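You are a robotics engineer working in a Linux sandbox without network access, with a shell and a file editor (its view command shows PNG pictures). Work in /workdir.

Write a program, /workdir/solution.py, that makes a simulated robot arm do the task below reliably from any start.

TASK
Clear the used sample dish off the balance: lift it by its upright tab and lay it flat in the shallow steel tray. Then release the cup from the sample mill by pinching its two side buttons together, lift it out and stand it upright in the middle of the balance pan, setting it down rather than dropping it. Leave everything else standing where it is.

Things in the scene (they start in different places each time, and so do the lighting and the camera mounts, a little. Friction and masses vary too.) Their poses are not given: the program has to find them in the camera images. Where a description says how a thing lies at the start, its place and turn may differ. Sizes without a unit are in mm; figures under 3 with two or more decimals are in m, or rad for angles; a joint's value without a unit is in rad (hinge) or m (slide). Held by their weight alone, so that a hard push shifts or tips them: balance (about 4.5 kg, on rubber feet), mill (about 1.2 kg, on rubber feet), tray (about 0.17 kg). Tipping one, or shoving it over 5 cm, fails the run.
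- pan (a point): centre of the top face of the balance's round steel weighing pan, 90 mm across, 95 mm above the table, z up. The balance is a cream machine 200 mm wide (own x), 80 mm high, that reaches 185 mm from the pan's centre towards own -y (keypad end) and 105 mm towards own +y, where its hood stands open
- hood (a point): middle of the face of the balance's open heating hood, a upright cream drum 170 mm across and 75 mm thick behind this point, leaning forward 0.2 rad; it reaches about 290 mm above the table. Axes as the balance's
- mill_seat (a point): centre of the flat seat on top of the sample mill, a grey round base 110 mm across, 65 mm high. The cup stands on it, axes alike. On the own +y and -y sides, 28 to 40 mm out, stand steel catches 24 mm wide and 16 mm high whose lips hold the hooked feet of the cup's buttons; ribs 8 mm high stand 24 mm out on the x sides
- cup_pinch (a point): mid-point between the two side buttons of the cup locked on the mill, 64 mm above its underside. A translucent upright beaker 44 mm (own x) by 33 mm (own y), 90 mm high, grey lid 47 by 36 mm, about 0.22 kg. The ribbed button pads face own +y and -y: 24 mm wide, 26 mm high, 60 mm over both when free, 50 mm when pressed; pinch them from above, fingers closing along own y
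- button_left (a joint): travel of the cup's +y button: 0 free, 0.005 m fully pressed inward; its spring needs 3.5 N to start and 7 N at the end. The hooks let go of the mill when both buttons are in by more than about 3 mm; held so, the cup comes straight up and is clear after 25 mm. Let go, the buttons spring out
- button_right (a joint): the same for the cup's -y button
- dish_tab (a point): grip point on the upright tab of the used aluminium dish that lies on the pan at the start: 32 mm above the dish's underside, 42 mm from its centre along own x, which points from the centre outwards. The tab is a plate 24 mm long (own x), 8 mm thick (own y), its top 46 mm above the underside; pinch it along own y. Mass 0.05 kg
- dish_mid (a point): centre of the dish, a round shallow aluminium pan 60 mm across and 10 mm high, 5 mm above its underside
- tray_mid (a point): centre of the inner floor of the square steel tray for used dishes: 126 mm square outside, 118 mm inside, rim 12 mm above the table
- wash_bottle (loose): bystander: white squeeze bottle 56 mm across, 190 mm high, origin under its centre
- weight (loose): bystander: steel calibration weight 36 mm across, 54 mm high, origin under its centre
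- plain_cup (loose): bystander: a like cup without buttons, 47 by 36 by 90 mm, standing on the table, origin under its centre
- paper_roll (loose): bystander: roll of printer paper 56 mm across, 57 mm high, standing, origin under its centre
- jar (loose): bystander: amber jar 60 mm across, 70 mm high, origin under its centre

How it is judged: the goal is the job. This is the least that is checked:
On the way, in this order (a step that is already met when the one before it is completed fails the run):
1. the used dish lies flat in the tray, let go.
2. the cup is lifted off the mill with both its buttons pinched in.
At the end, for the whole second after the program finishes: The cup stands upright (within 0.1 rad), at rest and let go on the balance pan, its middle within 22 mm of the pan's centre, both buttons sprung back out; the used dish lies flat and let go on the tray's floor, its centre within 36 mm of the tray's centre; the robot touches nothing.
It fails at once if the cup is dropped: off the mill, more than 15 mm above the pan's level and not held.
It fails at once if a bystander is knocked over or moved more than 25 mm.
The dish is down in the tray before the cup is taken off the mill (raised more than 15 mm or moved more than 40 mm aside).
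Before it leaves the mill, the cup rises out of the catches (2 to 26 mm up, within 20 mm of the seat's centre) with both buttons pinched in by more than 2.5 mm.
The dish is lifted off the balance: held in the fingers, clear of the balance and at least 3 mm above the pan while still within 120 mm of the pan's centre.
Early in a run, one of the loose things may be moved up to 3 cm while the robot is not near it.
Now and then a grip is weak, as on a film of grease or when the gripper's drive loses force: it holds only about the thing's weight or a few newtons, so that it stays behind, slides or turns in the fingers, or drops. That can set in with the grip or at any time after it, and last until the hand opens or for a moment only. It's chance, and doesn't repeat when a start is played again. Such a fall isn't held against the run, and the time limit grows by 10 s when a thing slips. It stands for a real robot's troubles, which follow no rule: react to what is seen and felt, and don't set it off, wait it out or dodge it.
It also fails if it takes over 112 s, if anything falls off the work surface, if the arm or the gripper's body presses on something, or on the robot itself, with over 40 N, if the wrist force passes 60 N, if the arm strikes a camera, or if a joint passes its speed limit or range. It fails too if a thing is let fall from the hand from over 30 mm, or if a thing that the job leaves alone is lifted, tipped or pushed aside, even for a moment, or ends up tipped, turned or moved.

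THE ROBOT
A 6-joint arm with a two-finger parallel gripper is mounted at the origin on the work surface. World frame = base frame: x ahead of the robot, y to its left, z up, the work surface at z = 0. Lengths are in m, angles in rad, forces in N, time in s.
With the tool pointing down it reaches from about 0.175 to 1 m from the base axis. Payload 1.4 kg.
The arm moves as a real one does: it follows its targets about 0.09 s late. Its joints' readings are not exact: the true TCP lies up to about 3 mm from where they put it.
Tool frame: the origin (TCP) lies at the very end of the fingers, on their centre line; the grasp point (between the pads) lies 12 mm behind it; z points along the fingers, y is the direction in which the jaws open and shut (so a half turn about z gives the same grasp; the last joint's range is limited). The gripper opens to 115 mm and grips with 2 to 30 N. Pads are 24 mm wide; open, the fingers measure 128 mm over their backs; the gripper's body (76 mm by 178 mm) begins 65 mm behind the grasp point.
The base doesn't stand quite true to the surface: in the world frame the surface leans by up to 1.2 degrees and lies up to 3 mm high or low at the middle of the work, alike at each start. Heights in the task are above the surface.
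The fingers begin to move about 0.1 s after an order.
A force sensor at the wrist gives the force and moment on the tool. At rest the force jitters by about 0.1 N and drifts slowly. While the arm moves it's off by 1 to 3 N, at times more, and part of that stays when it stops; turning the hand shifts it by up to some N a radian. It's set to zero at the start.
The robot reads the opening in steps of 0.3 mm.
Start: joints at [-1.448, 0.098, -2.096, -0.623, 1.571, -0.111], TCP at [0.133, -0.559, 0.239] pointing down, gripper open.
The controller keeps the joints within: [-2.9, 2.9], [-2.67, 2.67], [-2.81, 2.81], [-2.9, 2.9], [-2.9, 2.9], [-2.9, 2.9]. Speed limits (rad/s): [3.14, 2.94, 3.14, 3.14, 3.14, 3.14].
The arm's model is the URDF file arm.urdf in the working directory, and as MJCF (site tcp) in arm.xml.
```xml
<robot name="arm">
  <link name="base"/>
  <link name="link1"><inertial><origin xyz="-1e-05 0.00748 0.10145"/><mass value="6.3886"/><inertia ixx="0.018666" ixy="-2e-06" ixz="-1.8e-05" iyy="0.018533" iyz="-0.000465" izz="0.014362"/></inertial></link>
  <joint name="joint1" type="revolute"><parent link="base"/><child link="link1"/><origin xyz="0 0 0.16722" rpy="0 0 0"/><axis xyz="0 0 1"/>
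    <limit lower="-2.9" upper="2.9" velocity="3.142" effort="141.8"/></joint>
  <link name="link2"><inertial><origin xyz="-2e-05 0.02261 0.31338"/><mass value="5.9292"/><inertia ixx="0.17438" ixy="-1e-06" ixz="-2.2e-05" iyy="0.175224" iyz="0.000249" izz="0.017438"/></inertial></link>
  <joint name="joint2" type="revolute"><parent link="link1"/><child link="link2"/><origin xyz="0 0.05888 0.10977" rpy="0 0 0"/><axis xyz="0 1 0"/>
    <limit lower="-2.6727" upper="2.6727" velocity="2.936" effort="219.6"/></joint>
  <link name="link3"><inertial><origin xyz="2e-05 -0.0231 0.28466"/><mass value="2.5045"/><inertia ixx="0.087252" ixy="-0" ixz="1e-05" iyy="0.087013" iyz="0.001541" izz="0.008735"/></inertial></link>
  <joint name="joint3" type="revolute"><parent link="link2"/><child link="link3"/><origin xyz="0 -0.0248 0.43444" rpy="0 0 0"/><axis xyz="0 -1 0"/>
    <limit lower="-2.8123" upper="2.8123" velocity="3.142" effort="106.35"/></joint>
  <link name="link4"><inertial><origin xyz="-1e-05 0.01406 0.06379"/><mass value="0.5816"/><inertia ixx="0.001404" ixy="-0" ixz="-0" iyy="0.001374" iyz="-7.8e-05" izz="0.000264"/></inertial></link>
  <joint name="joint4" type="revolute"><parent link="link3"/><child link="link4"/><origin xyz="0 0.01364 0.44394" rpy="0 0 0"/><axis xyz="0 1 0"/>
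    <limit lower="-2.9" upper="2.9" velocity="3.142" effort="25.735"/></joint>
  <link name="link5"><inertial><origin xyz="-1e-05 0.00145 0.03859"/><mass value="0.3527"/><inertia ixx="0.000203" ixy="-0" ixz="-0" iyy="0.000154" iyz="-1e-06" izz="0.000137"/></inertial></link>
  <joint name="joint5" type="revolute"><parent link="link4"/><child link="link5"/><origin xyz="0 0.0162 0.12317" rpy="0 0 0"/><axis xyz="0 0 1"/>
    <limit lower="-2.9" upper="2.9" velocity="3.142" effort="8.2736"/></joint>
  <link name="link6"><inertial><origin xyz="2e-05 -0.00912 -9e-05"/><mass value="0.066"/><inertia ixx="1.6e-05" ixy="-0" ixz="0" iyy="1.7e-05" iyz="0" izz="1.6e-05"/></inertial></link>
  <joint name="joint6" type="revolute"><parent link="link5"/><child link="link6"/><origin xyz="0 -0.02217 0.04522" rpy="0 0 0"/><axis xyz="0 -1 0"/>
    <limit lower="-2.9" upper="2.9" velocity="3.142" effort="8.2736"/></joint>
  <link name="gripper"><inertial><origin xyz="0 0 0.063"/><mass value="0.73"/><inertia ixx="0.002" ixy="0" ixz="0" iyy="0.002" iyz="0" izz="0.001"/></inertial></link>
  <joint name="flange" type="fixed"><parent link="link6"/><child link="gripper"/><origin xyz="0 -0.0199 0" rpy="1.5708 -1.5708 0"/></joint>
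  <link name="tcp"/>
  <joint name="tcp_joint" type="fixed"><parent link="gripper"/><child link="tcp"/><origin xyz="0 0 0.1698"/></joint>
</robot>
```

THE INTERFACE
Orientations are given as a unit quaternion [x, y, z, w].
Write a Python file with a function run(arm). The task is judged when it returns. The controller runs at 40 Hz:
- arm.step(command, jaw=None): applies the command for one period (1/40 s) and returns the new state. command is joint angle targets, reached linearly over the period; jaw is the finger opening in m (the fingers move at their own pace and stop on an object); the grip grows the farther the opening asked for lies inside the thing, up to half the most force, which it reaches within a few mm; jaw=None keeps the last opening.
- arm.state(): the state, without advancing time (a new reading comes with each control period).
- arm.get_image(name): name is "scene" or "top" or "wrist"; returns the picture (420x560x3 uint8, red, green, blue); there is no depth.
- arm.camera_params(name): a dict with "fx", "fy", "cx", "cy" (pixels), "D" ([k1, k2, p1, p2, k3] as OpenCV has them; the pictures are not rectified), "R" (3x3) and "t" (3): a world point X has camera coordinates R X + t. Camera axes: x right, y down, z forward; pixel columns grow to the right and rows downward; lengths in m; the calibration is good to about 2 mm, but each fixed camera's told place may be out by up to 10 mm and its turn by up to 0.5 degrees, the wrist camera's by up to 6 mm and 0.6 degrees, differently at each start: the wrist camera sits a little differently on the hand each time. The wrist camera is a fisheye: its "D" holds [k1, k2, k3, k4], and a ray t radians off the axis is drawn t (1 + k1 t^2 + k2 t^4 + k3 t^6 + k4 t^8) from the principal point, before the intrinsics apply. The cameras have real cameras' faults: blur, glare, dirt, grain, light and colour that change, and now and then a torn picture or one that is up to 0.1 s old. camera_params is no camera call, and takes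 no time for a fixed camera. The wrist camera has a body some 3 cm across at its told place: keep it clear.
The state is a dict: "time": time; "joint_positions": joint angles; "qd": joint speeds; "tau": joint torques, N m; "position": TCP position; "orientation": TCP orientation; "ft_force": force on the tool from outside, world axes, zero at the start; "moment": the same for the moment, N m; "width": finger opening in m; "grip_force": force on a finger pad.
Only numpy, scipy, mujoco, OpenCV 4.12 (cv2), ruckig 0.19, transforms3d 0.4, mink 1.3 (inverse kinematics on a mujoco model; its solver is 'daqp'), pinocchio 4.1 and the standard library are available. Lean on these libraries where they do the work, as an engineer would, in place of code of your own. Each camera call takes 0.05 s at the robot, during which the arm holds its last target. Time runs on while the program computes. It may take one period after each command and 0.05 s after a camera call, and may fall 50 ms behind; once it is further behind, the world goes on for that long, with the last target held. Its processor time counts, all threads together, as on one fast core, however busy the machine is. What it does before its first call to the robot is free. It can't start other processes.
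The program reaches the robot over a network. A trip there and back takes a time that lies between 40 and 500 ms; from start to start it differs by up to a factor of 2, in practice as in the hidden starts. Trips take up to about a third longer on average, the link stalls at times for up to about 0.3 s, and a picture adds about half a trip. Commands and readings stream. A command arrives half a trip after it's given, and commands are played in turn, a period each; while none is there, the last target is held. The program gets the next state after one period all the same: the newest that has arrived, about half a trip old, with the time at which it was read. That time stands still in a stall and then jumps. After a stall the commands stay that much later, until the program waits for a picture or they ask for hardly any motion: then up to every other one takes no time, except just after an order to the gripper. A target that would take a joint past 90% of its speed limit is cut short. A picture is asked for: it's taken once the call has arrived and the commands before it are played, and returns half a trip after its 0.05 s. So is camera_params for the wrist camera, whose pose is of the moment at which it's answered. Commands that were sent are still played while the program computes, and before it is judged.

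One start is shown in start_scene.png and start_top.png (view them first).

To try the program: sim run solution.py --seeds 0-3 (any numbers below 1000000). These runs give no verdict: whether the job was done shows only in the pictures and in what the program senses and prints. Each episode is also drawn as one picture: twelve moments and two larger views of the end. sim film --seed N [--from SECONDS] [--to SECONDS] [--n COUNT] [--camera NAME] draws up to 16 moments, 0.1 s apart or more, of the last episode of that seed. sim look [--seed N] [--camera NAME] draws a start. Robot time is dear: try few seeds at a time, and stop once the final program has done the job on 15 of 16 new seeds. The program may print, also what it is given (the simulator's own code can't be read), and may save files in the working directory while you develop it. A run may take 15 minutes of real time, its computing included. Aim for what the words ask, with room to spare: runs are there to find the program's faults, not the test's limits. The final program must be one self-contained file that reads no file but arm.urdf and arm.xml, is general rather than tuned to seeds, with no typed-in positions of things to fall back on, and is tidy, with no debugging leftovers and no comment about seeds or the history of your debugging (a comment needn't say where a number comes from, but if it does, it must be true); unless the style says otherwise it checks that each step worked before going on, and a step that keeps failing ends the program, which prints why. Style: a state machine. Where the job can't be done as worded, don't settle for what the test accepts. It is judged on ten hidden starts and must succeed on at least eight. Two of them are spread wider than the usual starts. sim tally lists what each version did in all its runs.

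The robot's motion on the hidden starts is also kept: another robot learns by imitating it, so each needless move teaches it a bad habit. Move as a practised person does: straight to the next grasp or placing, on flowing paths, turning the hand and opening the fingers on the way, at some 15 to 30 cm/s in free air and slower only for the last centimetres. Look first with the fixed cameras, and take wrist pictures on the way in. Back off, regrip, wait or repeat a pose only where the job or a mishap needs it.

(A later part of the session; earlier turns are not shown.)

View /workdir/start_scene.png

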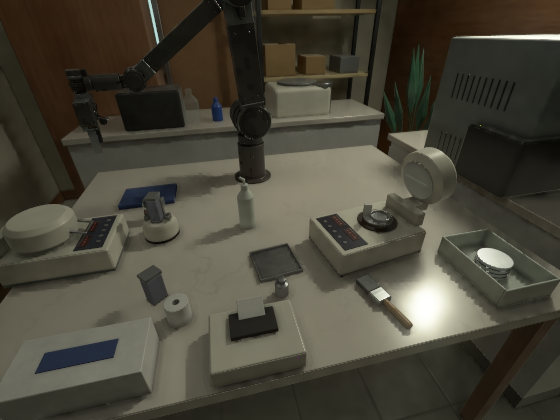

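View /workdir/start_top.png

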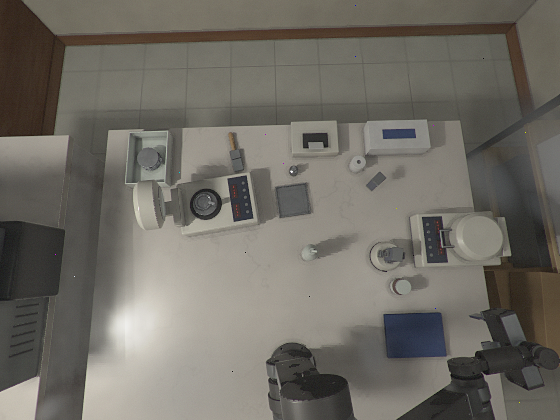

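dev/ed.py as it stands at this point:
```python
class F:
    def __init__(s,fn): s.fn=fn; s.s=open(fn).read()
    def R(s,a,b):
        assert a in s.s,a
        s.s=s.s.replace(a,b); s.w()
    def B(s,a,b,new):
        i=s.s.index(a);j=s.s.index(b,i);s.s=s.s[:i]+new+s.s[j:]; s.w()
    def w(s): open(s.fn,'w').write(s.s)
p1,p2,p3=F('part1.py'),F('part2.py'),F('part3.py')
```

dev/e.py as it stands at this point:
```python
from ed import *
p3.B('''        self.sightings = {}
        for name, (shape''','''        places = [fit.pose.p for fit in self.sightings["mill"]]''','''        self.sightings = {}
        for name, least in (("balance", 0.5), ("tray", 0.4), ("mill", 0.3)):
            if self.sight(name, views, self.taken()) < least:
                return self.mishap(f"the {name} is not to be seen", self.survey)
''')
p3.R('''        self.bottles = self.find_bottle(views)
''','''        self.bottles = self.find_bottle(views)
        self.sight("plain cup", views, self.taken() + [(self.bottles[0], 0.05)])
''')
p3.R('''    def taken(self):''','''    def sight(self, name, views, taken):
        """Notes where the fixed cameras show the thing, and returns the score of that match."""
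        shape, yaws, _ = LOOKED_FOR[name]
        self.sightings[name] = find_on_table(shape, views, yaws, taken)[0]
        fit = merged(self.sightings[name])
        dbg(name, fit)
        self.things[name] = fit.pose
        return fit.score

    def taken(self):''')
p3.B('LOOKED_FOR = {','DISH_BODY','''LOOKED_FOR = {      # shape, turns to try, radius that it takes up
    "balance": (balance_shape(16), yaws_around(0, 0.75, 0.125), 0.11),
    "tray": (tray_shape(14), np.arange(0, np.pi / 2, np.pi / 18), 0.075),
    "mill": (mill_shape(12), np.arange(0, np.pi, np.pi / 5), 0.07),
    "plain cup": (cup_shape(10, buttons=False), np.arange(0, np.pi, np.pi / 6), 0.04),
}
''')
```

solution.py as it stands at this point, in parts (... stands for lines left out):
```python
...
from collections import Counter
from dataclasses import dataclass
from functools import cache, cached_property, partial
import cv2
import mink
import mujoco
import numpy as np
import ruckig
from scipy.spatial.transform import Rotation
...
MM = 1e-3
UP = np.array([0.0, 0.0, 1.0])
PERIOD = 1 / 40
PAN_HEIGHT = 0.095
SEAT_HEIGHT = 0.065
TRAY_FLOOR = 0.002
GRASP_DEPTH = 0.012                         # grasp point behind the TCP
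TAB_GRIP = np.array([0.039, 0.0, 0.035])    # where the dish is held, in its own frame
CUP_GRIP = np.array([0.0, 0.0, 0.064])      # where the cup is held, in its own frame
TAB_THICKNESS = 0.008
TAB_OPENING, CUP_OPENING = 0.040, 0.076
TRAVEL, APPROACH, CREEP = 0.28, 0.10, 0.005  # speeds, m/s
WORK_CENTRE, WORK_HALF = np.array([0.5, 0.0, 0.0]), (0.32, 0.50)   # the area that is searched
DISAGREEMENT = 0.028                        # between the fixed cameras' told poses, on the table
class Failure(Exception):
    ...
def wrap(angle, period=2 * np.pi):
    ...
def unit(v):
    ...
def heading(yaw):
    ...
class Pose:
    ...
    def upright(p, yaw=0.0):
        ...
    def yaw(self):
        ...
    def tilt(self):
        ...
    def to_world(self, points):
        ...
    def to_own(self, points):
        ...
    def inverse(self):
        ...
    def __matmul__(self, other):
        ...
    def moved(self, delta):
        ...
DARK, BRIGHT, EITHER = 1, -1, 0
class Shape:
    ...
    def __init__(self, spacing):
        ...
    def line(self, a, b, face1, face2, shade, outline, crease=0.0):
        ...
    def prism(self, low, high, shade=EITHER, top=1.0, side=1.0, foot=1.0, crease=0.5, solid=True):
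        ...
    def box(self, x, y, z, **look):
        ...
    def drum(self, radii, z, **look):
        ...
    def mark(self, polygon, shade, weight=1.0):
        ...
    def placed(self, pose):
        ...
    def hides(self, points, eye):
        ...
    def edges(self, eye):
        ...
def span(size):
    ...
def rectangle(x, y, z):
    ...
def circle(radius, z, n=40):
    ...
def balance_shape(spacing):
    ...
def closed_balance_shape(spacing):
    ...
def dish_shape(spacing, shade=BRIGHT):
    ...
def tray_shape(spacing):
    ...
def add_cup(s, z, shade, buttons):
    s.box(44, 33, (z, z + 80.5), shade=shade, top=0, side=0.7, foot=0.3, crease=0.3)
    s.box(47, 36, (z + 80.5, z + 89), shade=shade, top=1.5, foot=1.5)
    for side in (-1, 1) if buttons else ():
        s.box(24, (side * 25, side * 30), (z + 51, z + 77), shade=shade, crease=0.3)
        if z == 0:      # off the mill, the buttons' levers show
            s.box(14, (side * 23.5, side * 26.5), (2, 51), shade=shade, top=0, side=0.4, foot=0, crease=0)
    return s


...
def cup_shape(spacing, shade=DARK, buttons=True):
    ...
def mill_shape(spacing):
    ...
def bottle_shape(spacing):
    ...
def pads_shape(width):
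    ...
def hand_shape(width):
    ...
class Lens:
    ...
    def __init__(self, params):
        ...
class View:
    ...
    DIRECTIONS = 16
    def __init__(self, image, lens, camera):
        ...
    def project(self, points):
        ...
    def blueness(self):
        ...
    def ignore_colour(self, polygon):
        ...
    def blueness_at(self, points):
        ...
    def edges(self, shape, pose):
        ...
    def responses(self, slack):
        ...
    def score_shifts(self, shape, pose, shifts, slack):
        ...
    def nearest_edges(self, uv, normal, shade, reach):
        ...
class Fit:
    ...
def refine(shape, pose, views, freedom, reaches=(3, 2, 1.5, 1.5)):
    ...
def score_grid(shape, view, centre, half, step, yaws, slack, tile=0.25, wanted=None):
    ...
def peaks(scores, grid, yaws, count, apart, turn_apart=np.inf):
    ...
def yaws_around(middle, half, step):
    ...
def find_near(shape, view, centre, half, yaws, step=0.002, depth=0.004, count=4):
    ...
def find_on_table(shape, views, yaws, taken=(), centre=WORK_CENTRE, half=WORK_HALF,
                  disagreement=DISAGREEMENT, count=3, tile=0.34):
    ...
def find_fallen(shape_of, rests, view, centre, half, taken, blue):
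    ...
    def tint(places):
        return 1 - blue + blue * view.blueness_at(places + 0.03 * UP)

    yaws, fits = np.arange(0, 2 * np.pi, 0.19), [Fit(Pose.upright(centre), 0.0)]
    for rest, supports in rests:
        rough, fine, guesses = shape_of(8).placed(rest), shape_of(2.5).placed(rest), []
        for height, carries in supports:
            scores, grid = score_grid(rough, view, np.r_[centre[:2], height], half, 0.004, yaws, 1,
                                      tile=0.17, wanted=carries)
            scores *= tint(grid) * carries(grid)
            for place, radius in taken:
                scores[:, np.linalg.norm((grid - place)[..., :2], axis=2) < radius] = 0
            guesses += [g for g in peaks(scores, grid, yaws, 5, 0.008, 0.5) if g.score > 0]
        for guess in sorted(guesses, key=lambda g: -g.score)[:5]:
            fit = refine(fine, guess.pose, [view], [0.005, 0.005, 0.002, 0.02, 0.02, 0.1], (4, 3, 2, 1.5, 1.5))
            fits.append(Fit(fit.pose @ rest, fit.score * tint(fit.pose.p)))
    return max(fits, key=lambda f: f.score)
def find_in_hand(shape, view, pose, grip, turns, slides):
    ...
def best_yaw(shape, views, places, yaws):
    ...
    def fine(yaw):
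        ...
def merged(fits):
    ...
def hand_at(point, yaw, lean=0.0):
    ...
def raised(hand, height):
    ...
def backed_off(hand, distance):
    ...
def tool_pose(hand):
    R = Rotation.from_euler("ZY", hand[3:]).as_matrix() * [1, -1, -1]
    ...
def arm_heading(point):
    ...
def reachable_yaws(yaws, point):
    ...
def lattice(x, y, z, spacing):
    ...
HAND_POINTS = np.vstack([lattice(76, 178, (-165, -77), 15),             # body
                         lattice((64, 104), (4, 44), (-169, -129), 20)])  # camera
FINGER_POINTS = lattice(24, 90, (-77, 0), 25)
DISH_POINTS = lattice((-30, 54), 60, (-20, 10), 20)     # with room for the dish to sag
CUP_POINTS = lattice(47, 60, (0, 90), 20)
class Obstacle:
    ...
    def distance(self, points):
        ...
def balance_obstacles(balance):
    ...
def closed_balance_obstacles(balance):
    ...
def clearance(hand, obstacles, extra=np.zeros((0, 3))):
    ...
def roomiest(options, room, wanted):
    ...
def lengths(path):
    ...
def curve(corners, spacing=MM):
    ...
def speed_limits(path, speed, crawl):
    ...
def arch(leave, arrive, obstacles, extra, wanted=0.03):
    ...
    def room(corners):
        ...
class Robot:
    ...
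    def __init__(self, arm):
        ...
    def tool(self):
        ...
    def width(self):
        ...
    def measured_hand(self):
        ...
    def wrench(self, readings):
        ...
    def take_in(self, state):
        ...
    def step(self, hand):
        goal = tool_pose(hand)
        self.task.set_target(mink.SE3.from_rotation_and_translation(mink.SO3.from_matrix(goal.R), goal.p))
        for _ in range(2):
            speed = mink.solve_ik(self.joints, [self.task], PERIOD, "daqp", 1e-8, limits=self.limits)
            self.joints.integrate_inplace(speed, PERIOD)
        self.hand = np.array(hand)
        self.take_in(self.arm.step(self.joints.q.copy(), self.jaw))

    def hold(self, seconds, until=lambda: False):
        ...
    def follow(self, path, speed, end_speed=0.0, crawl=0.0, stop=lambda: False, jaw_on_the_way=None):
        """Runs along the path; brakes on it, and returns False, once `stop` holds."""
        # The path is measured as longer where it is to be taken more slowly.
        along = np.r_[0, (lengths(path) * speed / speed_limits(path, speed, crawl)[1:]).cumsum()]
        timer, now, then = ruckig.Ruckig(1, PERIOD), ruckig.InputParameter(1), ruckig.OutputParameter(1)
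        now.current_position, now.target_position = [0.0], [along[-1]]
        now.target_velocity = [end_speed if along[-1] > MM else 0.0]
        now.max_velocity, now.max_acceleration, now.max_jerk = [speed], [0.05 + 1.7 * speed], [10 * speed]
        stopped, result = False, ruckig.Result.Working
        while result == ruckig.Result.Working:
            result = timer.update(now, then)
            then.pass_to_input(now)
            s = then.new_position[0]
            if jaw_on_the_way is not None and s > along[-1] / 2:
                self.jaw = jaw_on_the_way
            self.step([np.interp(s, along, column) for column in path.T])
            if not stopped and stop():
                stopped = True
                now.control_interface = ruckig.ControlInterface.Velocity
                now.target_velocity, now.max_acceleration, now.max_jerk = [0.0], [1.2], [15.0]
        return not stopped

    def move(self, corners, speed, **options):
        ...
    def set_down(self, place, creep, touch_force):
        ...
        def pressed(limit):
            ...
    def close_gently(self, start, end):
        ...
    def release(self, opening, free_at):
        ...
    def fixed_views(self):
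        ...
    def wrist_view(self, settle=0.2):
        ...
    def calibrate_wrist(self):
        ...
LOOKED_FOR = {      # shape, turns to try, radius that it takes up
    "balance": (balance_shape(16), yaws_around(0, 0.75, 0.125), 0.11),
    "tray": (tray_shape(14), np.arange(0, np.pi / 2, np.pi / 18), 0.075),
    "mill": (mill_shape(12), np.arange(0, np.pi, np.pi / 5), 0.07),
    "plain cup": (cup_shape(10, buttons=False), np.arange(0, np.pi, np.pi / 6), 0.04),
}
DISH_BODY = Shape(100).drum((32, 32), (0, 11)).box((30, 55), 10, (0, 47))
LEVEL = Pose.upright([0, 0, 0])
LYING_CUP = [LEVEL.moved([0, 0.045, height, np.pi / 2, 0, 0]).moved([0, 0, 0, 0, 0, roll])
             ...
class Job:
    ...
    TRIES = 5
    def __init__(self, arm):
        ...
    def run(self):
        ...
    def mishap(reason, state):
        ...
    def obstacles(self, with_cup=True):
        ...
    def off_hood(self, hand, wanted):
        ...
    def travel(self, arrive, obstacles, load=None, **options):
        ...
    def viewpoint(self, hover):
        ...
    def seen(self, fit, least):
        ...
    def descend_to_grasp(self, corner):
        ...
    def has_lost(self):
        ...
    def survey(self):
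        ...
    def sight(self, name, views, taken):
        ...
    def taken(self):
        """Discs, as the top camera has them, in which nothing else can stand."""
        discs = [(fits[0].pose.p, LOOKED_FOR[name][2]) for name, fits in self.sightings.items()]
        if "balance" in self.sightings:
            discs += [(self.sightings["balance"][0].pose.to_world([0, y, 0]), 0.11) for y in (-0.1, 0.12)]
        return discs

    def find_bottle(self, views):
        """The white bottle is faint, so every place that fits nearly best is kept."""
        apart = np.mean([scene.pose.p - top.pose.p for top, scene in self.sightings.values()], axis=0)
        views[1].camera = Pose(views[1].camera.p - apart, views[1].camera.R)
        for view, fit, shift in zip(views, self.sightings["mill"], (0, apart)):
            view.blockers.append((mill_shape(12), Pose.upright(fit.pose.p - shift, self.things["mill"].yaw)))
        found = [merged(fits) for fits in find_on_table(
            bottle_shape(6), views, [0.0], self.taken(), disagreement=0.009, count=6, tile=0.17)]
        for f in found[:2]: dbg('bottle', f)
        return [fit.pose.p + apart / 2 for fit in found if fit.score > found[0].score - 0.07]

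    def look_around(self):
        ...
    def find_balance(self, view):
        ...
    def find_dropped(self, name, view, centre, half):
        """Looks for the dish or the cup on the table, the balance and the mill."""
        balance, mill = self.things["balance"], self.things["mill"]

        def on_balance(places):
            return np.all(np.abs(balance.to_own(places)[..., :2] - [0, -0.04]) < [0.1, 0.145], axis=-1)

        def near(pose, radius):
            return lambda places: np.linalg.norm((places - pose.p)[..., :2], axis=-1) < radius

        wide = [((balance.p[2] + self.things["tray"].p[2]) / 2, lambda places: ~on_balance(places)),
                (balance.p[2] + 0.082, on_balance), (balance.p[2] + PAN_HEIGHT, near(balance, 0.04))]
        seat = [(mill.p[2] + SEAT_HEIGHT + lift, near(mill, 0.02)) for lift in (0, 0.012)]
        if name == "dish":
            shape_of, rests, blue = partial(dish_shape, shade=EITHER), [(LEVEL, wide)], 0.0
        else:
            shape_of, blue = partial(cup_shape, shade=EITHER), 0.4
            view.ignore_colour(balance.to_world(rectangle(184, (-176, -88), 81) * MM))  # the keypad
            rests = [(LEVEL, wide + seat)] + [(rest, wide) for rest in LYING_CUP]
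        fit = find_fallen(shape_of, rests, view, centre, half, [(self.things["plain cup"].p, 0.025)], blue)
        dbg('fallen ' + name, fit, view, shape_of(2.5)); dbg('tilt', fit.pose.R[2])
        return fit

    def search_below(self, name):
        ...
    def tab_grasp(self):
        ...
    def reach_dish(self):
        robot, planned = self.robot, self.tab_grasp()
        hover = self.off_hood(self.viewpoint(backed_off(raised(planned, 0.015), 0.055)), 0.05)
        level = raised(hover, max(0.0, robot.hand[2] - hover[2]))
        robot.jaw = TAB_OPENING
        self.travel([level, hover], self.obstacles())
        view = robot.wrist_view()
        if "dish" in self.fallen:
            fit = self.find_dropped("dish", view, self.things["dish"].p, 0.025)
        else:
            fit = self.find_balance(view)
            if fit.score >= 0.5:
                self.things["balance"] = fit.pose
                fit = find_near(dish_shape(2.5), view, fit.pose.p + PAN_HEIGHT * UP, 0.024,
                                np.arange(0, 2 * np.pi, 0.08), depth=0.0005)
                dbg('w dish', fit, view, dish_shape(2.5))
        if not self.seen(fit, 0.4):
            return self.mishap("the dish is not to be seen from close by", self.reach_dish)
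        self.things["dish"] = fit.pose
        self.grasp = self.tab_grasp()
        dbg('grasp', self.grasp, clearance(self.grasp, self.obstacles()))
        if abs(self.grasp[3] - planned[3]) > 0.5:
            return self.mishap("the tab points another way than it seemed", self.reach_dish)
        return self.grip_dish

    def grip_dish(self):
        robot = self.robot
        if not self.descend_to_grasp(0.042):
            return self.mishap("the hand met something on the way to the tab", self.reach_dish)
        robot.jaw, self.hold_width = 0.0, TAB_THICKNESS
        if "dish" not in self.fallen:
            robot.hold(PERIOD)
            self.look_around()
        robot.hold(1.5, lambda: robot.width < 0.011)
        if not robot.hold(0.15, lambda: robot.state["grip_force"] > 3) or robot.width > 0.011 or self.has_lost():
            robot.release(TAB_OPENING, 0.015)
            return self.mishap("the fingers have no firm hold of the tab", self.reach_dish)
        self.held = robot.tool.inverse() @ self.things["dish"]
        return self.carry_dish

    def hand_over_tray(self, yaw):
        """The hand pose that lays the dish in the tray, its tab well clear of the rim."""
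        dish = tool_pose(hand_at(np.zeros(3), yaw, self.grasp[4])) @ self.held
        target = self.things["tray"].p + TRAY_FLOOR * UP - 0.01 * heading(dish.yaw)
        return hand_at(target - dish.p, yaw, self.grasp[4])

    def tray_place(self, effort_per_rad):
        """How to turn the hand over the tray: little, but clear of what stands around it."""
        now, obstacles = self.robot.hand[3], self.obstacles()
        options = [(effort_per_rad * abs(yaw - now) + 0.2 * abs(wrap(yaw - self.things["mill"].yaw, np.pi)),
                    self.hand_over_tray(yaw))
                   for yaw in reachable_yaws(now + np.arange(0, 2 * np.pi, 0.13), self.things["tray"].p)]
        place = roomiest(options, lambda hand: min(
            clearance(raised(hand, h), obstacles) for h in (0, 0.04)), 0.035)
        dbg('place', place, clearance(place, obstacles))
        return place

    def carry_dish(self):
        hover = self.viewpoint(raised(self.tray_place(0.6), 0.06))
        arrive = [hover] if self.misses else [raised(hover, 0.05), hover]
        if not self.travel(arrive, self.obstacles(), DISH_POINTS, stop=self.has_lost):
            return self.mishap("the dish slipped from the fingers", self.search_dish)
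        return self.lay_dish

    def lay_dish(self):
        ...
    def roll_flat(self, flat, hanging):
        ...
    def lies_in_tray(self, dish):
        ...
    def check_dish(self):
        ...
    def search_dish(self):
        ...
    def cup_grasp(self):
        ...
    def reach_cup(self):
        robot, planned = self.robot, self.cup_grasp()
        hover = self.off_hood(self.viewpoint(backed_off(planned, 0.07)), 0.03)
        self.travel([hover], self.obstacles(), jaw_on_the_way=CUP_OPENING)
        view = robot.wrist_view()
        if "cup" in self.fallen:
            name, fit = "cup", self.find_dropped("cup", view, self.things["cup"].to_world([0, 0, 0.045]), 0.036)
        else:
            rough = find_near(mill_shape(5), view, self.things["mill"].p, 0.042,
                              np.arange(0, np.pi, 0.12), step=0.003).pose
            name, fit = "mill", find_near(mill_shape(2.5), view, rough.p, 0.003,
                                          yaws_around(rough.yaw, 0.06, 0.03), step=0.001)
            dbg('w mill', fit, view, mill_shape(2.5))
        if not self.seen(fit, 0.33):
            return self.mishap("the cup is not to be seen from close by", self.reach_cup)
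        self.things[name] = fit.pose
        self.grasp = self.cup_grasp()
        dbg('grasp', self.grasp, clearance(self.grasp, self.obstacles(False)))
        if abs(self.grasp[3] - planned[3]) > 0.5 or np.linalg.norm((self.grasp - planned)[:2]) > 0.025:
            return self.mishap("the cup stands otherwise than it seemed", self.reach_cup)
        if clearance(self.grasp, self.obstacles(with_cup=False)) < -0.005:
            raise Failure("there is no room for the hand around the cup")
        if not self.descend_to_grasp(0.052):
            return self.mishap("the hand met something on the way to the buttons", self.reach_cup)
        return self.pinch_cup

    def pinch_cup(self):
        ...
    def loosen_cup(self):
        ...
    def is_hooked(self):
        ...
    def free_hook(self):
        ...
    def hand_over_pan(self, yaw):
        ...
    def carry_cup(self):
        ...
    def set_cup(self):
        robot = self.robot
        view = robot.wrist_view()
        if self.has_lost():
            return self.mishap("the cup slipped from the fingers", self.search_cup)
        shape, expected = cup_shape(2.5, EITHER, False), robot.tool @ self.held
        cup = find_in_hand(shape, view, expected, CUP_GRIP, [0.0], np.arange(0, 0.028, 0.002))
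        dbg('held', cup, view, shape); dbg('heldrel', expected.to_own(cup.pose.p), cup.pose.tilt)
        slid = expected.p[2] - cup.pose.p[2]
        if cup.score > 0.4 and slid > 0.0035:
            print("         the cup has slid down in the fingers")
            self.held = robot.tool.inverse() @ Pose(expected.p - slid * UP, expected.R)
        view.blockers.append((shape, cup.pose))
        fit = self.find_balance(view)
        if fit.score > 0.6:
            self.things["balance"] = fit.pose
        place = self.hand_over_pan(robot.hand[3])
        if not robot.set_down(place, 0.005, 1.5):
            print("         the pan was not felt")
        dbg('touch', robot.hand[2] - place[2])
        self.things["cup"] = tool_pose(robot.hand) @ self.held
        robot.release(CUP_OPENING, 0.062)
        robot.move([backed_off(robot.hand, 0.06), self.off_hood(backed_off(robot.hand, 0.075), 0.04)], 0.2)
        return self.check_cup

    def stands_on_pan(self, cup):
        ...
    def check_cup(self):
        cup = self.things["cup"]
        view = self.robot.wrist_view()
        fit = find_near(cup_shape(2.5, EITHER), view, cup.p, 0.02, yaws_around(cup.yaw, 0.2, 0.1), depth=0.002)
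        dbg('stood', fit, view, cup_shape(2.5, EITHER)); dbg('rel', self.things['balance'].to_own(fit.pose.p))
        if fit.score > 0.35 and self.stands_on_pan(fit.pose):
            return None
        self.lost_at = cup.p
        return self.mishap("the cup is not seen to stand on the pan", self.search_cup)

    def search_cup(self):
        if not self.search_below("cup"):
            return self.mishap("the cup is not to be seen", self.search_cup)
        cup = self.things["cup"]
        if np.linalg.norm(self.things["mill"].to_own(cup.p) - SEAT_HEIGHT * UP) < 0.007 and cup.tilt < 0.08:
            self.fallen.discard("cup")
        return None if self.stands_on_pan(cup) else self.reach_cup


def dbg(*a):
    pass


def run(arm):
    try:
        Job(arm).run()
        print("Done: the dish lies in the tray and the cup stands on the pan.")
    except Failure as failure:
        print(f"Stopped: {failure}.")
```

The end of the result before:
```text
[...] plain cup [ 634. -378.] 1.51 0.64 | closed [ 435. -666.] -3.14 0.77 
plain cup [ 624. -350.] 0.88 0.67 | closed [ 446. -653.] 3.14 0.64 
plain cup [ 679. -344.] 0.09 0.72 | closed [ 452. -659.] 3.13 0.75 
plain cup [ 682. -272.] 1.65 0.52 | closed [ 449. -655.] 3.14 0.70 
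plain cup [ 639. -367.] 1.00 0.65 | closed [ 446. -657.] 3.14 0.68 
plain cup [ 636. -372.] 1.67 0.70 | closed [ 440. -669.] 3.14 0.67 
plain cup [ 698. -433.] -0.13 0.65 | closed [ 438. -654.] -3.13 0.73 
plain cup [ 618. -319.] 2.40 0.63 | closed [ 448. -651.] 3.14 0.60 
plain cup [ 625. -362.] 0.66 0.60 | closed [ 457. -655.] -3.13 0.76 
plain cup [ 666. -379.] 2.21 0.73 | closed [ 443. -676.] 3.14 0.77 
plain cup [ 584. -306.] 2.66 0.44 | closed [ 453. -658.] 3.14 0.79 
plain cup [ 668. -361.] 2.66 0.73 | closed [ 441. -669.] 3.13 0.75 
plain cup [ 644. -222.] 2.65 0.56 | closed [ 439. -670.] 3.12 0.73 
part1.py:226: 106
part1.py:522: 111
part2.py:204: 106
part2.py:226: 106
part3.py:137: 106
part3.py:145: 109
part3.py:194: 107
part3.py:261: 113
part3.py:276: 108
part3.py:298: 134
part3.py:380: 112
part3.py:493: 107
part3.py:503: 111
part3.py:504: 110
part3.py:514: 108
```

```bash
cd /workdir/dev; cat > e.py <<'E'
from ed import *
p1.R('''            s.box(14, (side * 23.5, side * 26.5), (2, 51), shade=shade, top=0, side=0.4, foot=0, crease=0)
''','''            s.box(14, (side * 23.5, side * 26.5), (2, 51),
                  shade=shade, top=0, side=0.4, foot=0, crease=0)
''')
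p1.R('''            fit = refine(fine, guess.pose, [view], [0.005, 0.005, 0.002, 0.02, 0.02, 0.1], (4, 3, 2, 1.5, 1.5))
''','''            fit = refine(fine, guess.pose, [view], [0.005, 0.005, 0.002, 0.02, 0.02, 0.1],
                         (4, 3, 2, 1.5, 1.5))
''')
p2.R('''        self.task.set_target(mink.SE3.from_rotation_and_translation(mink.SO3.from_matrix(goal.R), goal.p))
''','''        turn = mink.SO3.from_matrix(goal.R)
        self.task.set_target(mink.SE3.from_rotation_and_translation(turn, goal.p))
''')
p2.R('''        now.max_velocity, now.max_acceleration, now.max_jerk = [speed], [0.05 + 1.7 * speed], [10 * speed]
''','''        now.max_velocity, now.max_acceleration = [speed], [0.05 + 1.7 * speed]
        now.max_jerk = [10 * speed]
''')
p3.R('''            discs += [(self.sightings["balance"][0].pose.to_world([0, y, 0]), 0.11) for y in (-0.1, 0.12)]
''','''            balance = self.sightings["balance"][0].pose
            discs += [(balance.to_world([0, y, 0]), 0.11) for y in (-0.1, 0.12)]
''')
p3.R('''            view.blockers.append((mill_shape(12), Pose.upright(fit.pose.p - shift, self.things["mill"].yaw)))
''','''            mill = Pose.upright(fit.pose.p - shift, self.things["mill"].yaw)
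            view.blockers.append((mill_shape(12), mill))
''')
p3.R('''        fit = find_fallen(shape_of, rests, view, centre, half, [(self.things["plain cup"].p, 0.025)], blue)
''','''        taken = [(self.things["plain cup"].p, 0.025)]
        fit = find_fallen(shape_of, rests, view, centre, half, taken, blue)
''')
p3.R('''        if not robot.hold(0.15, lambda: robot.state["grip_force"] > 3) or robot.width > 0.011 or self.has_lost():
''','''        pressing = robot.hold(0.15, lambda: robot.state["grip_force"] > 3)
        if not pressing or robot.width > 0.011 or self.has_lost():
''')
p3.R('''        options = [(effort_per_rad * abs(yaw - now) + 0.2 * abs(wrap(yaw - self.things["mill"].yaw, np.pi)),
                    self.hand_over_tray(yaw))
''','''        at_mill = self.things["mill"].yaw
        options = [(0.6 * abs(yaw - now) + 0.2 * abs(wrap(yaw - at_mill, np.pi)), self.hand_over_tray(yaw))
'''.replace(", self.hand_over_tray(yaw))",",\n                    self.hand_over_tray(yaw))"))
p3.R('def tray_place(self, effort_per_rad):','def tray_place(self):')
p3.R('self.tray_place(0.6)','self.tray_place()')
p3.R('''            name, fit = "cup", self.find_dropped("cup", view, self.things["cup"].to_world([0, 0, 0.045]), 0.036)
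''','''            middle = self.things["cup"].to_world([0, 0, 0.045])
            name, fit = "cup", self.find_dropped("cup", view, middle, 0.036)
''')
p3.R('''        robot.move([backed_off(robot.hand, 0.06), self.off_hood(backed_off(robot.hand, 0.075), 0.04)], 0.2)
''','''        clear = self.off_hood(backed_off(robot.hand, 0.075), 0.04)
        robot.move([backed_off(robot.hand, 0.06), clear], 0.2)
''')
p3.R('''        fit = find_near(cup_shape(2.5, EITHER), view, cup.p, 0.02, yaws_around(cup.yaw, 0.2, 0.1), depth=0.002)
''','''        fit = find_near(cup_shape(2.5, EITHER), view, cup.p, 0.02, yaws_around(cup.yaw, 0.2, 0.1),
                        depth=0.002)
''')
p3.R('''        if np.linalg.norm(self.things["mill"].to_own(cup.p) - SEAT_HEIGHT * UP) < 0.007 and cup.tilt < 0.08:
''','''        off_seat = np.linalg.norm(self.things["mill"].to_own(cup.p) - SEAT_HEIGHT * UP)
        if off_seat < 0.007 and cup.tilt < 0.08:
''')
E
python e.py
cat > build.py <<'E'
import re
t=''.join(open(f'/workdir/dev/part{i}.py').read() for i in (1,2,3))
t=t.replace('def dbg(*a):\n    pass\n\n\n','')
t=''.join(l for l in t.splitlines(True) if 'dbg(' not in l)
for v in ('place','fit'):
    t=re.sub(r'(?m)^        %s = ((?:find_near|roomiest|find_fallen)\(.*(?:\n {12,}.*)?)\n        return %s\n'%(v,v),
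             lambda m:'        return '+m[1].replace('\n'+' '*24,'\n'+' '*25)+'\n',t)
open('/workdir/solution.py','w').write(t)
E
python build.py; cd ..; awk 'length>105{print FNR": "length}' solution.py; python -m pyflakes solution.py 2>&1 | head; python - <<'E'
import ast,re
t=open('solution.py').read()
tr=ast.parse(t)
for n in ast.walk(tr):
    if isinstance(n,(ast.FunctionDef,ast.ClassDef)) and len(re.findall(r'\b'+n.name+r'\b',t))<2: print('unused',n.name)
    if isinstance(n,ast.FunctionDef):
        names={x.id for x in ast.walk(n) if isinstance(x,ast.Name) and isinstance(x.ctx,ast.Load)}
        for a in n.args.args:
            if a.arg not in names and a.arg!='self': print('arg',n.name,a.arg)
        for x in ast.walk(n):
            if isinstance(x,ast.Name) and isinstance(x.ctx,ast.Store) and x.id not in names and x.id!='_': print('var',n.name,x.id)
for c in set(re.findall(r'\b[A-Z_]{4,}\b',t)):
    if len(re.findall(r'\b'+c+r'\b',t))<2: print('const',c)
E
grep -n -i "dbg\|seed\|debug" solution.py; sed -n '/def find_balance/,/def search_below/p;/def tray_place/,/def carry_dish/p' solution.py; grep -n -B3 -A1 "^# -----" solution.py
```

```text
unused __matmul__
const BORDER_REPLICATE
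    def find_balance(self, view):
        balance = self.things["balance"]
        return find_near(balance_shape(5), view, balance.p, 0.045, yaws_around(balance.yaw, 0.2, 0.05),
                         step=0.003, count=2)

    def find_dropped(self, name, view, centre, half):
        """Looks for the dish or the cup on the table, the balance and the mill."""
        balance, mill = self.things["balance"], self.things["mill"]

        def on_balance(places):
            return np.all(np.abs(balance.to_own(places)[..., :2] - [0, -0.04]) < [0.1, 0.145], axis=-1)

        def near(pose, radius):
            return lambda places: np.linalg.norm((places - pose.p)[..., :2], axis=-1) < radius

        wide = [((balance.p[2] + self.things["tray"].p[2]) / 2, lambda places: ~on_balance(places)),
                (balance.p[2] + 0.082, on_balance), (balance.p[2] + PAN_HEIGHT, near(balance, 0.04))]
        seat = [(mill.p[2] + SEAT_HEIGHT + lift, near(mill, 0.02)) for lift in (0, 0.012)]
        if name == "dish":
            shape_of, rests, blue = partial(dish_shape, shade=EITHER), [(LEVEL, wide)], 0.0
        else:
            shape_of, blue = partial(cup_shape, shade=EITHER), 0.4
            view.ignore_colour(balance.to_world(rectangle(184, (-176, -88), 81) * MM))  # the keypad
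            rests = [(LEVEL, wide + seat)] + [(rest, wide) for rest in LYING_CUP]
        taken = [(self.things["plain cup"].p, 0.025)]
        return find_fallen(shape_of, rests, view, centre, half, taken, blue)

    def search_below(self, name):
    def tray_place(self):
        """How to turn the hand over the tray: little, but clear of what stands around it."""
        now, obstacles = self.robot.hand[3], self.obstacles()
        at_mill = self.things["mill"].yaw
        options = [(0.6 * abs(yaw - now) + 0.2 * abs(wrap(yaw - at_mill, np.pi)),
                    self.hand_over_tray(yaw))
                   for yaw in reachable_yaws(now + np.arange(0, 2 * np.pi, 0.13), self.things["tray"].p)]
        return roomiest(options, lambda hand: min(
            clearance(raised(hand, h), obstacles) for h in (0, 0.04)), 0.035)

    def carry_dish(self):
36-    """The job cannot go on; the message says why."""
37-
38-
39:# ---------------------------------------------------------------- geometry
40-
--
85-        return self @ Pose(np.asarray(delta[:3]), Rotation.from_rotvec(delta[3:]).as_matrix())
86-
87-
88:# ---------------------------------------------------------------- edge models
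89-
--
270-    return s.box(46, 180, (-140, -74), **plain)
271-
272-
273:# ---------------------------------------------------------------- pictures
274-
--
559-    return Fit(Pose.upright(place, fits[0].pose.yaw), np.mean([f.score for f in fits]))
560-
561-
562:# ---------------------------------------------------------------- clearance and paths
563-# A hand pose is [x, y, z, yaw, lean]: the grasp point, the heading of the camera's side, and how
--
718-    return curve(roomiest(options, room, wanted))
719-
720-
721:# ---------------------------------------------------------------- the robot
722-
--
863-        return True
864-
865-
866:# ---------------------------------------------------------------- the job
867-
```

```bash
cd /workdir; sim run solution.py --seeds 100-103 | tee -a dev/final.log; sim tally | tail -2
```

```text
seed 100: ran (33.91 s, 1.93 s of it while the program computed)
  peaks (forces smoothed over 0.04 s; joint_speed as a share of its limit): {'wrist_N': 10.08, 'joint_speed': 0.43}
  printed:
      0.0 s  survey
      1.7 s  reach_dish
      7.7 s  grip_dish
     10.6 s  carry_dish
     13.3 s  lay_dish
     16.6 s  check_dish
     17.5 s  reach_cup
     22.4 s  pinch_cup
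     23.2 s  carry_cup
     27.4 s  set_cup
     31.7 s  check_cup
    Done: the dish lies in the tray and the cup stands on the pan.
seed 101: ran (38.34 s, 2.62 s of it while the program computed)
  peaks (forces smoothed over 0.04 s; joint_speed as a share of its limit): {'wrist_N': 9.76, 'joint_speed': 0.3}
  printed:
      0.0 s  survey
      1.3 s  reach_dish
      7.6 s  grip_dish
             the fingers have no firm hold of the tab
     10.9 s  reach_dish
     12.8 s  grip_dish
     15.6 s  carry_dish
     18.6 s  lay_dish
     22.7 s  check_dish
     23.5 s  reach_cup
     27.7 s  pinch_cup
     28.4 s  carry_cup
     32.0 s  set_cup
     36.3 s  check_cup
    Done: the dish lies in the tray and the cup stands on the pan.
seed 102: ran (33.37 s, 2.49 s of it while the program computed)
  peaks (forces smoothed over 0.04 s; joint_speed as a share of its limit): {'wrist_N': 10.5, 'joint_speed': 0.24}
  printed:
      0.0 s  survey
      1.4 s  reach_dish
      8.1 s  grip_dish
     10.9 s  carry_dish
     14.2 s  lay_dish
     17.7 s  check_dish
     18.5 s  reach_cup
     22.8 s  pinch_cup
     23.6 s  carry_cup
     27.3 s  set_cup
     31.3 s  check_cup
    Done: the dish lies in the tray and the cup stands on the pan.
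seed 103: ran (32.54 s, 1.79 s of it while the program computed)
  peaks (forces smoothed over 0.04 s; joint_speed as a share of its limit): {'wrist_N': 9.88, 'joint_speed': 0.32}
  printed:
      0.0 s  survey
      1.7 s  reach_dish
      7.1 s  grip_dish
     10.1 s  carry_dish
     13.3 s  lay_dish
     16.4 s  check_dish
     17.3 s  reach_cup
     21.5 s  pinch_cup
     22.3 s  carry_cup
     25.9 s  set_cup
     30.3 s  check_cup
    Done: the dish lies in the tray and the cup stands on the pan.
seed 100 drawn, picture: /workdir/pics/film_53_100.png
seed 101 drawn, picture: /workdir/pics/film_53_101.png
seed 102 drawn, picture: /workdir/pics/film_53_102.png
seed 103 drawn, picture: /workdir/pics/film_53_103.png
4 run
version 12, dev/fault.py: 1 runs, on seeds 16; peak wrist force 11 N, highest fall 0 mm, largest shift of a thing to be left alone 0 mm
version 13, solution.py as it stands: 4 runs, on seeds 100-103; peak wrist force 10 N, highest fall 0 mm, largest shift of a thing to be left alone 0 mm
```

View /workdir/pics/film_53_101.png

```bash
cd /workdir; sim film --seed 101 --from 8.5 --to 16 --n 16 --camera wrist
```

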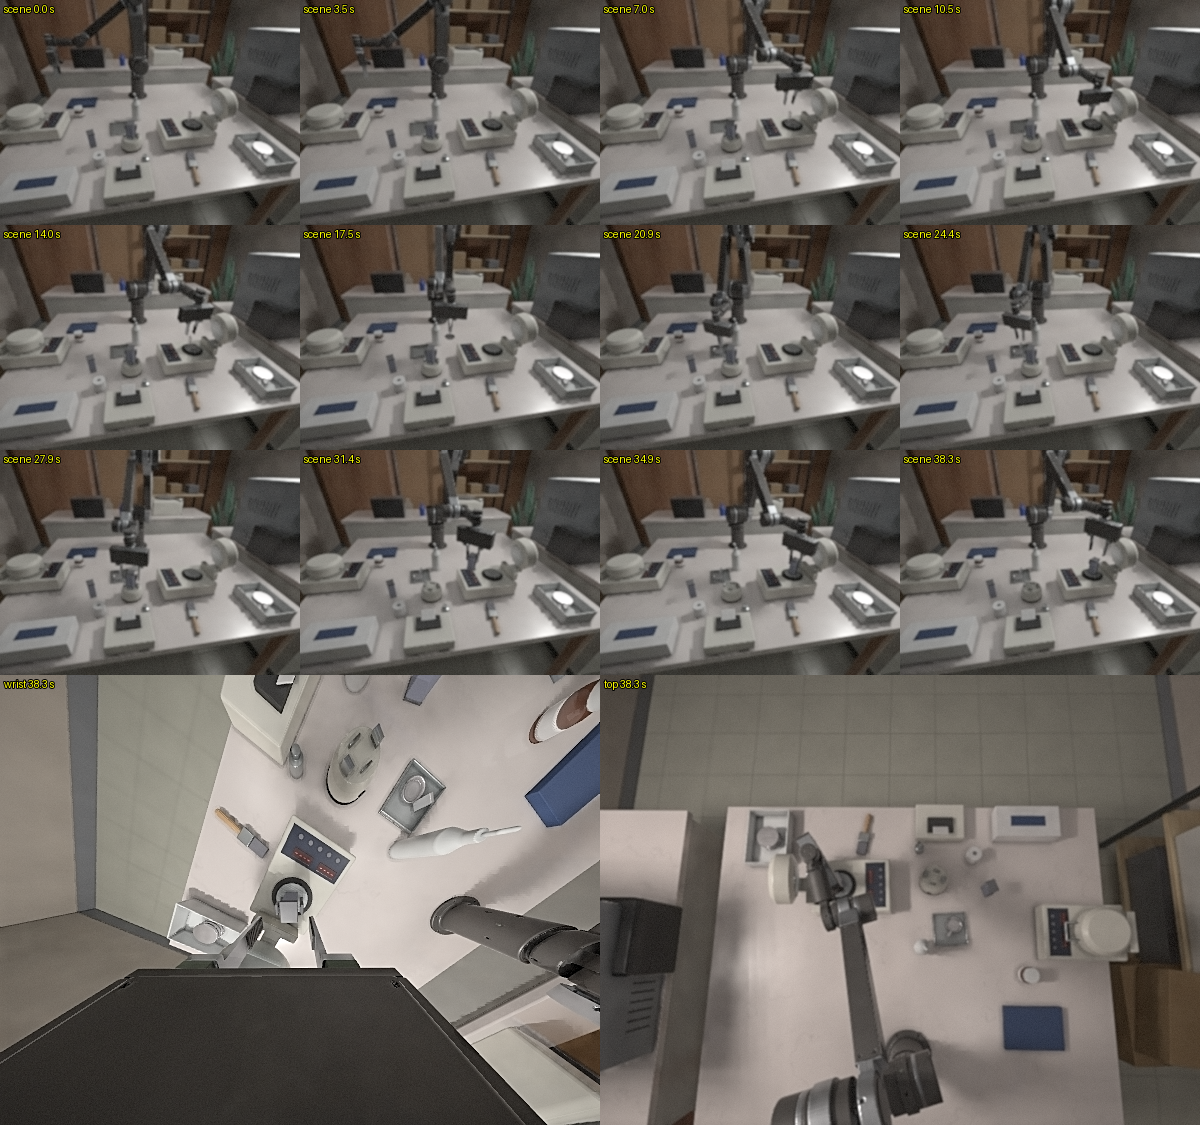

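```text
picture: /workdir/pics/part_1_101.png
```

View /workdir/pics/part_1_101.png

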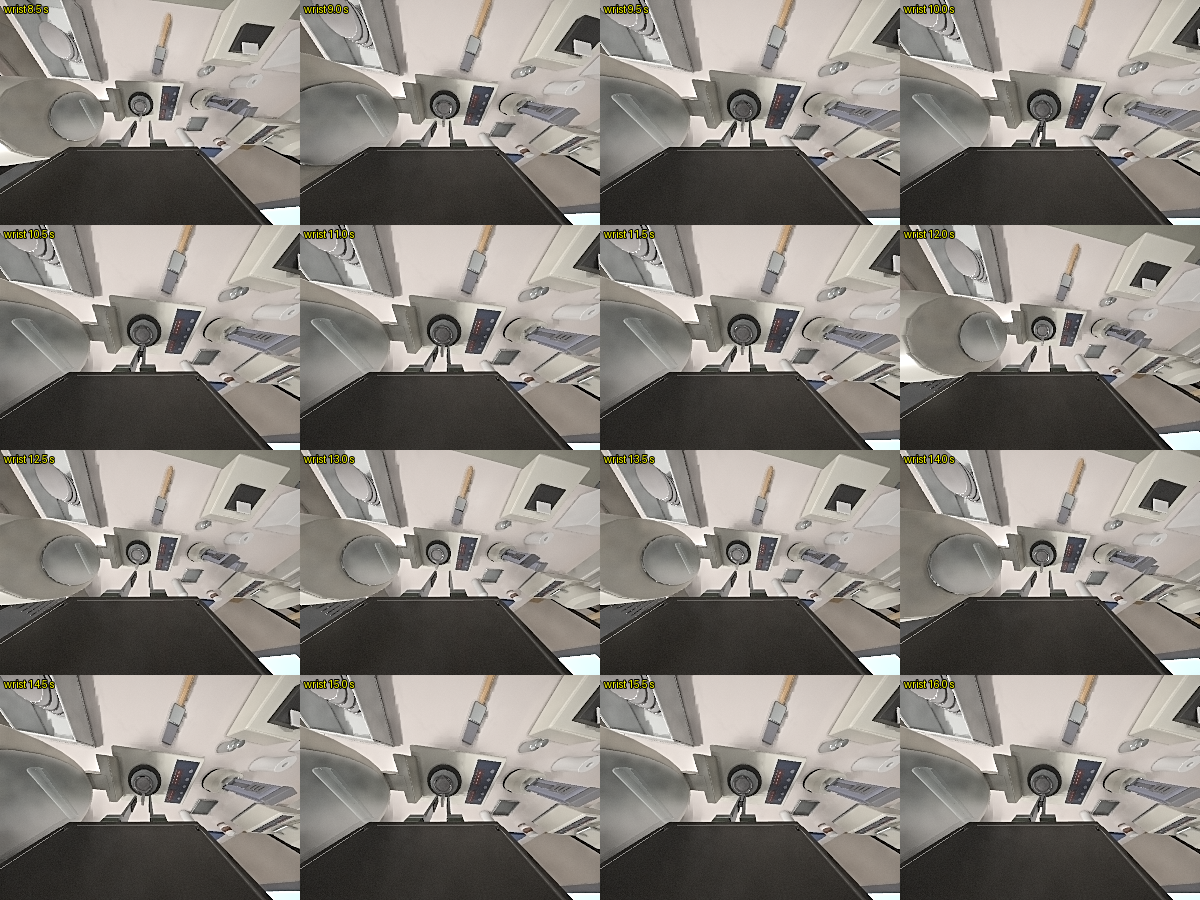

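```bash
cd /workdir/dev; cat > e.py <<'E'
from ed import *
p3.B('''        return self.grip_dish

    def grip_dish''','''        self.held = robot.tool.inverse() @ self.things["dish"]''','''        if not self.descend_to_grasp(0.042):
            return self.mishap("the hand met something on the way to the tab", self.reach_dish)
        return self.grip_dish

    def grip_dish(self):
        robot = self.robot
        robot.jaw, self.hold_width = 0.0, TAB_THICKNESS
        if "dish" not in self.fallen:
            robot.hold(PERIOD)
            self.look_around()      # while the fingers close
        robot.hold(1.5, lambda: robot.width < 0.011)
        pressing = robot.hold(0.4, lambda: robot.state["grip_force"] > 3)
        if robot.width > 0.011 or self.has_lost():
            robot.release(TAB_OPENING, 0.025)
            return self.mishap("the fingers have missed the tab", self.reach_dish)
        if not pressing:
            robot.release(TAB_OPENING, 0.025)
            return self.mishap("the grip on the tab is weak", self.grip_dish)
''')
E
python e.py; python build.py; cd ..; sed -n '/def reach_dish/,/def hand_over_tray/p' solution.py; sim run solution.py --seeds 104-107 | tee -a dev/final.log | grep -v " s  [a-z_]*$"; sim tally | tail -1
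```

```text
    def reach_dish(self):
        robot, planned = self.robot, self.tab_grasp()
        hover = self.off_hood(self.viewpoint(backed_off(raised(planned, 0.015), 0.055)), 0.05)
        level = raised(hover, max(0.0, robot.hand[2] - hover[2]))
        robot.jaw = TAB_OPENING
        self.travel([level, hover], self.obstacles())
        view = robot.wrist_view()
        if "dish" in self.fallen:
            fit = self.find_dropped("dish", view, self.things["dish"].p, 0.025)
        else:
            fit = self.find_balance(view)
            if fit.score >= 0.5:
                self.things["balance"] = fit.pose
                fit = find_near(dish_shape(2.5), view, fit.pose.p + PAN_HEIGHT * UP, 0.024,
                                np.arange(0, 2 * np.pi, 0.08), depth=0.0005)
        if not self.seen(fit, 0.4):
            return self.mishap("the dish is not to be seen from close by", self.reach_dish)
        self.things["dish"] = fit.pose
        self.grasp = self.tab_grasp()
        if abs(self.grasp[3] - planned[3]) > 0.5:
            return self.mishap("the tab points another way than it seemed", self.reach_dish)
        if not self.descend_to_grasp(0.042):
            return self.mishap("the hand met something on the way to the tab", self.reach_dish)
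        return self.grip_dish

    def grip_dish(self):
        robot = self.robot
        robot.jaw, self.hold_width = 0.0, TAB_THICKNESS
        if "dish" not in self.fallen:
            robot.hold(PERIOD)
            self.look_around()      # while the fingers close
        robot.hold(1.5, lambda: robot.width < 0.011)
        pressing = robot.hold(0.4, lambda: robot.state["grip_force"] > 3)
        if robot.width > 0.011 or self.has_lost():
            robot.release(TAB_OPENING, 0.025)
            return self.mishap("the fingers have missed the tab", self.reach_dish)
        if not pressing:
            robot.release(TAB_OPENING, 0.025)
            return self.mishap("the grip on the tab is weak", self.grip_dish)
        self.held = robot.tool.inverse() @ self.things["dish"]
        return self.carry_dish

    def hand_over_tray(self, yaw):
seed 104: ran (32.27 s, 2.01 s of it while the program computed)
  peaks (forces smoothed over 0.04 s; joint_speed as a share of its limit): {'wrist_N': 8.63, 'joint_speed': 0.34}
  printed:
    Done: the dish lies in the tray and the cup stands on the pan.
seed 105: ran (32.22 s, 2.11 s of it while the program computed)
  peaks (forces smoothed over 0.04 s; joint_speed as a share of its limit): {'wrist_N': 9.89, 'joint_speed': 0.22}
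  printed:
    Done: the dish lies in the tray and the cup stands on the pan.
seed 106: ran (32.18 s, 1.96 s of it while the program computed)
  peaks (forces smoothed over 0.04 s; joint_speed as a share of its limit): {'wrist_N': 6.4, 'joint_speed': 0.23}
  printed:
    Done: the dish lies in the tray and the cup stands on the pan.
seed 107: ran (35.48 s, 2.27 s of it while the program computed)
  peaks (forces smoothed over 0.04 s; joint_speed as a share of its limit): {'wrist_N': 13.59, 'joint_speed': 0.27}
  printed:
    Done: the dish lies in the tray and the cup stands on the pan.
seed 104 drawn, picture: /workdir/pics/film_57_104.png
seed 105 drawn, picture: /workdir/pics/film_57_105.png
seed 106 drawn, picture: /workdir/pics/film_57_106.png
seed 107 drawn, picture: /workdir/pics/film_57_107.png
4 run
version 14, solution.py as it stands: 4 runs, on seeds 104-107; peak wrist force 14 N, highest fall 0 mm, largest shift of a thing to be left alone 0 mm
```

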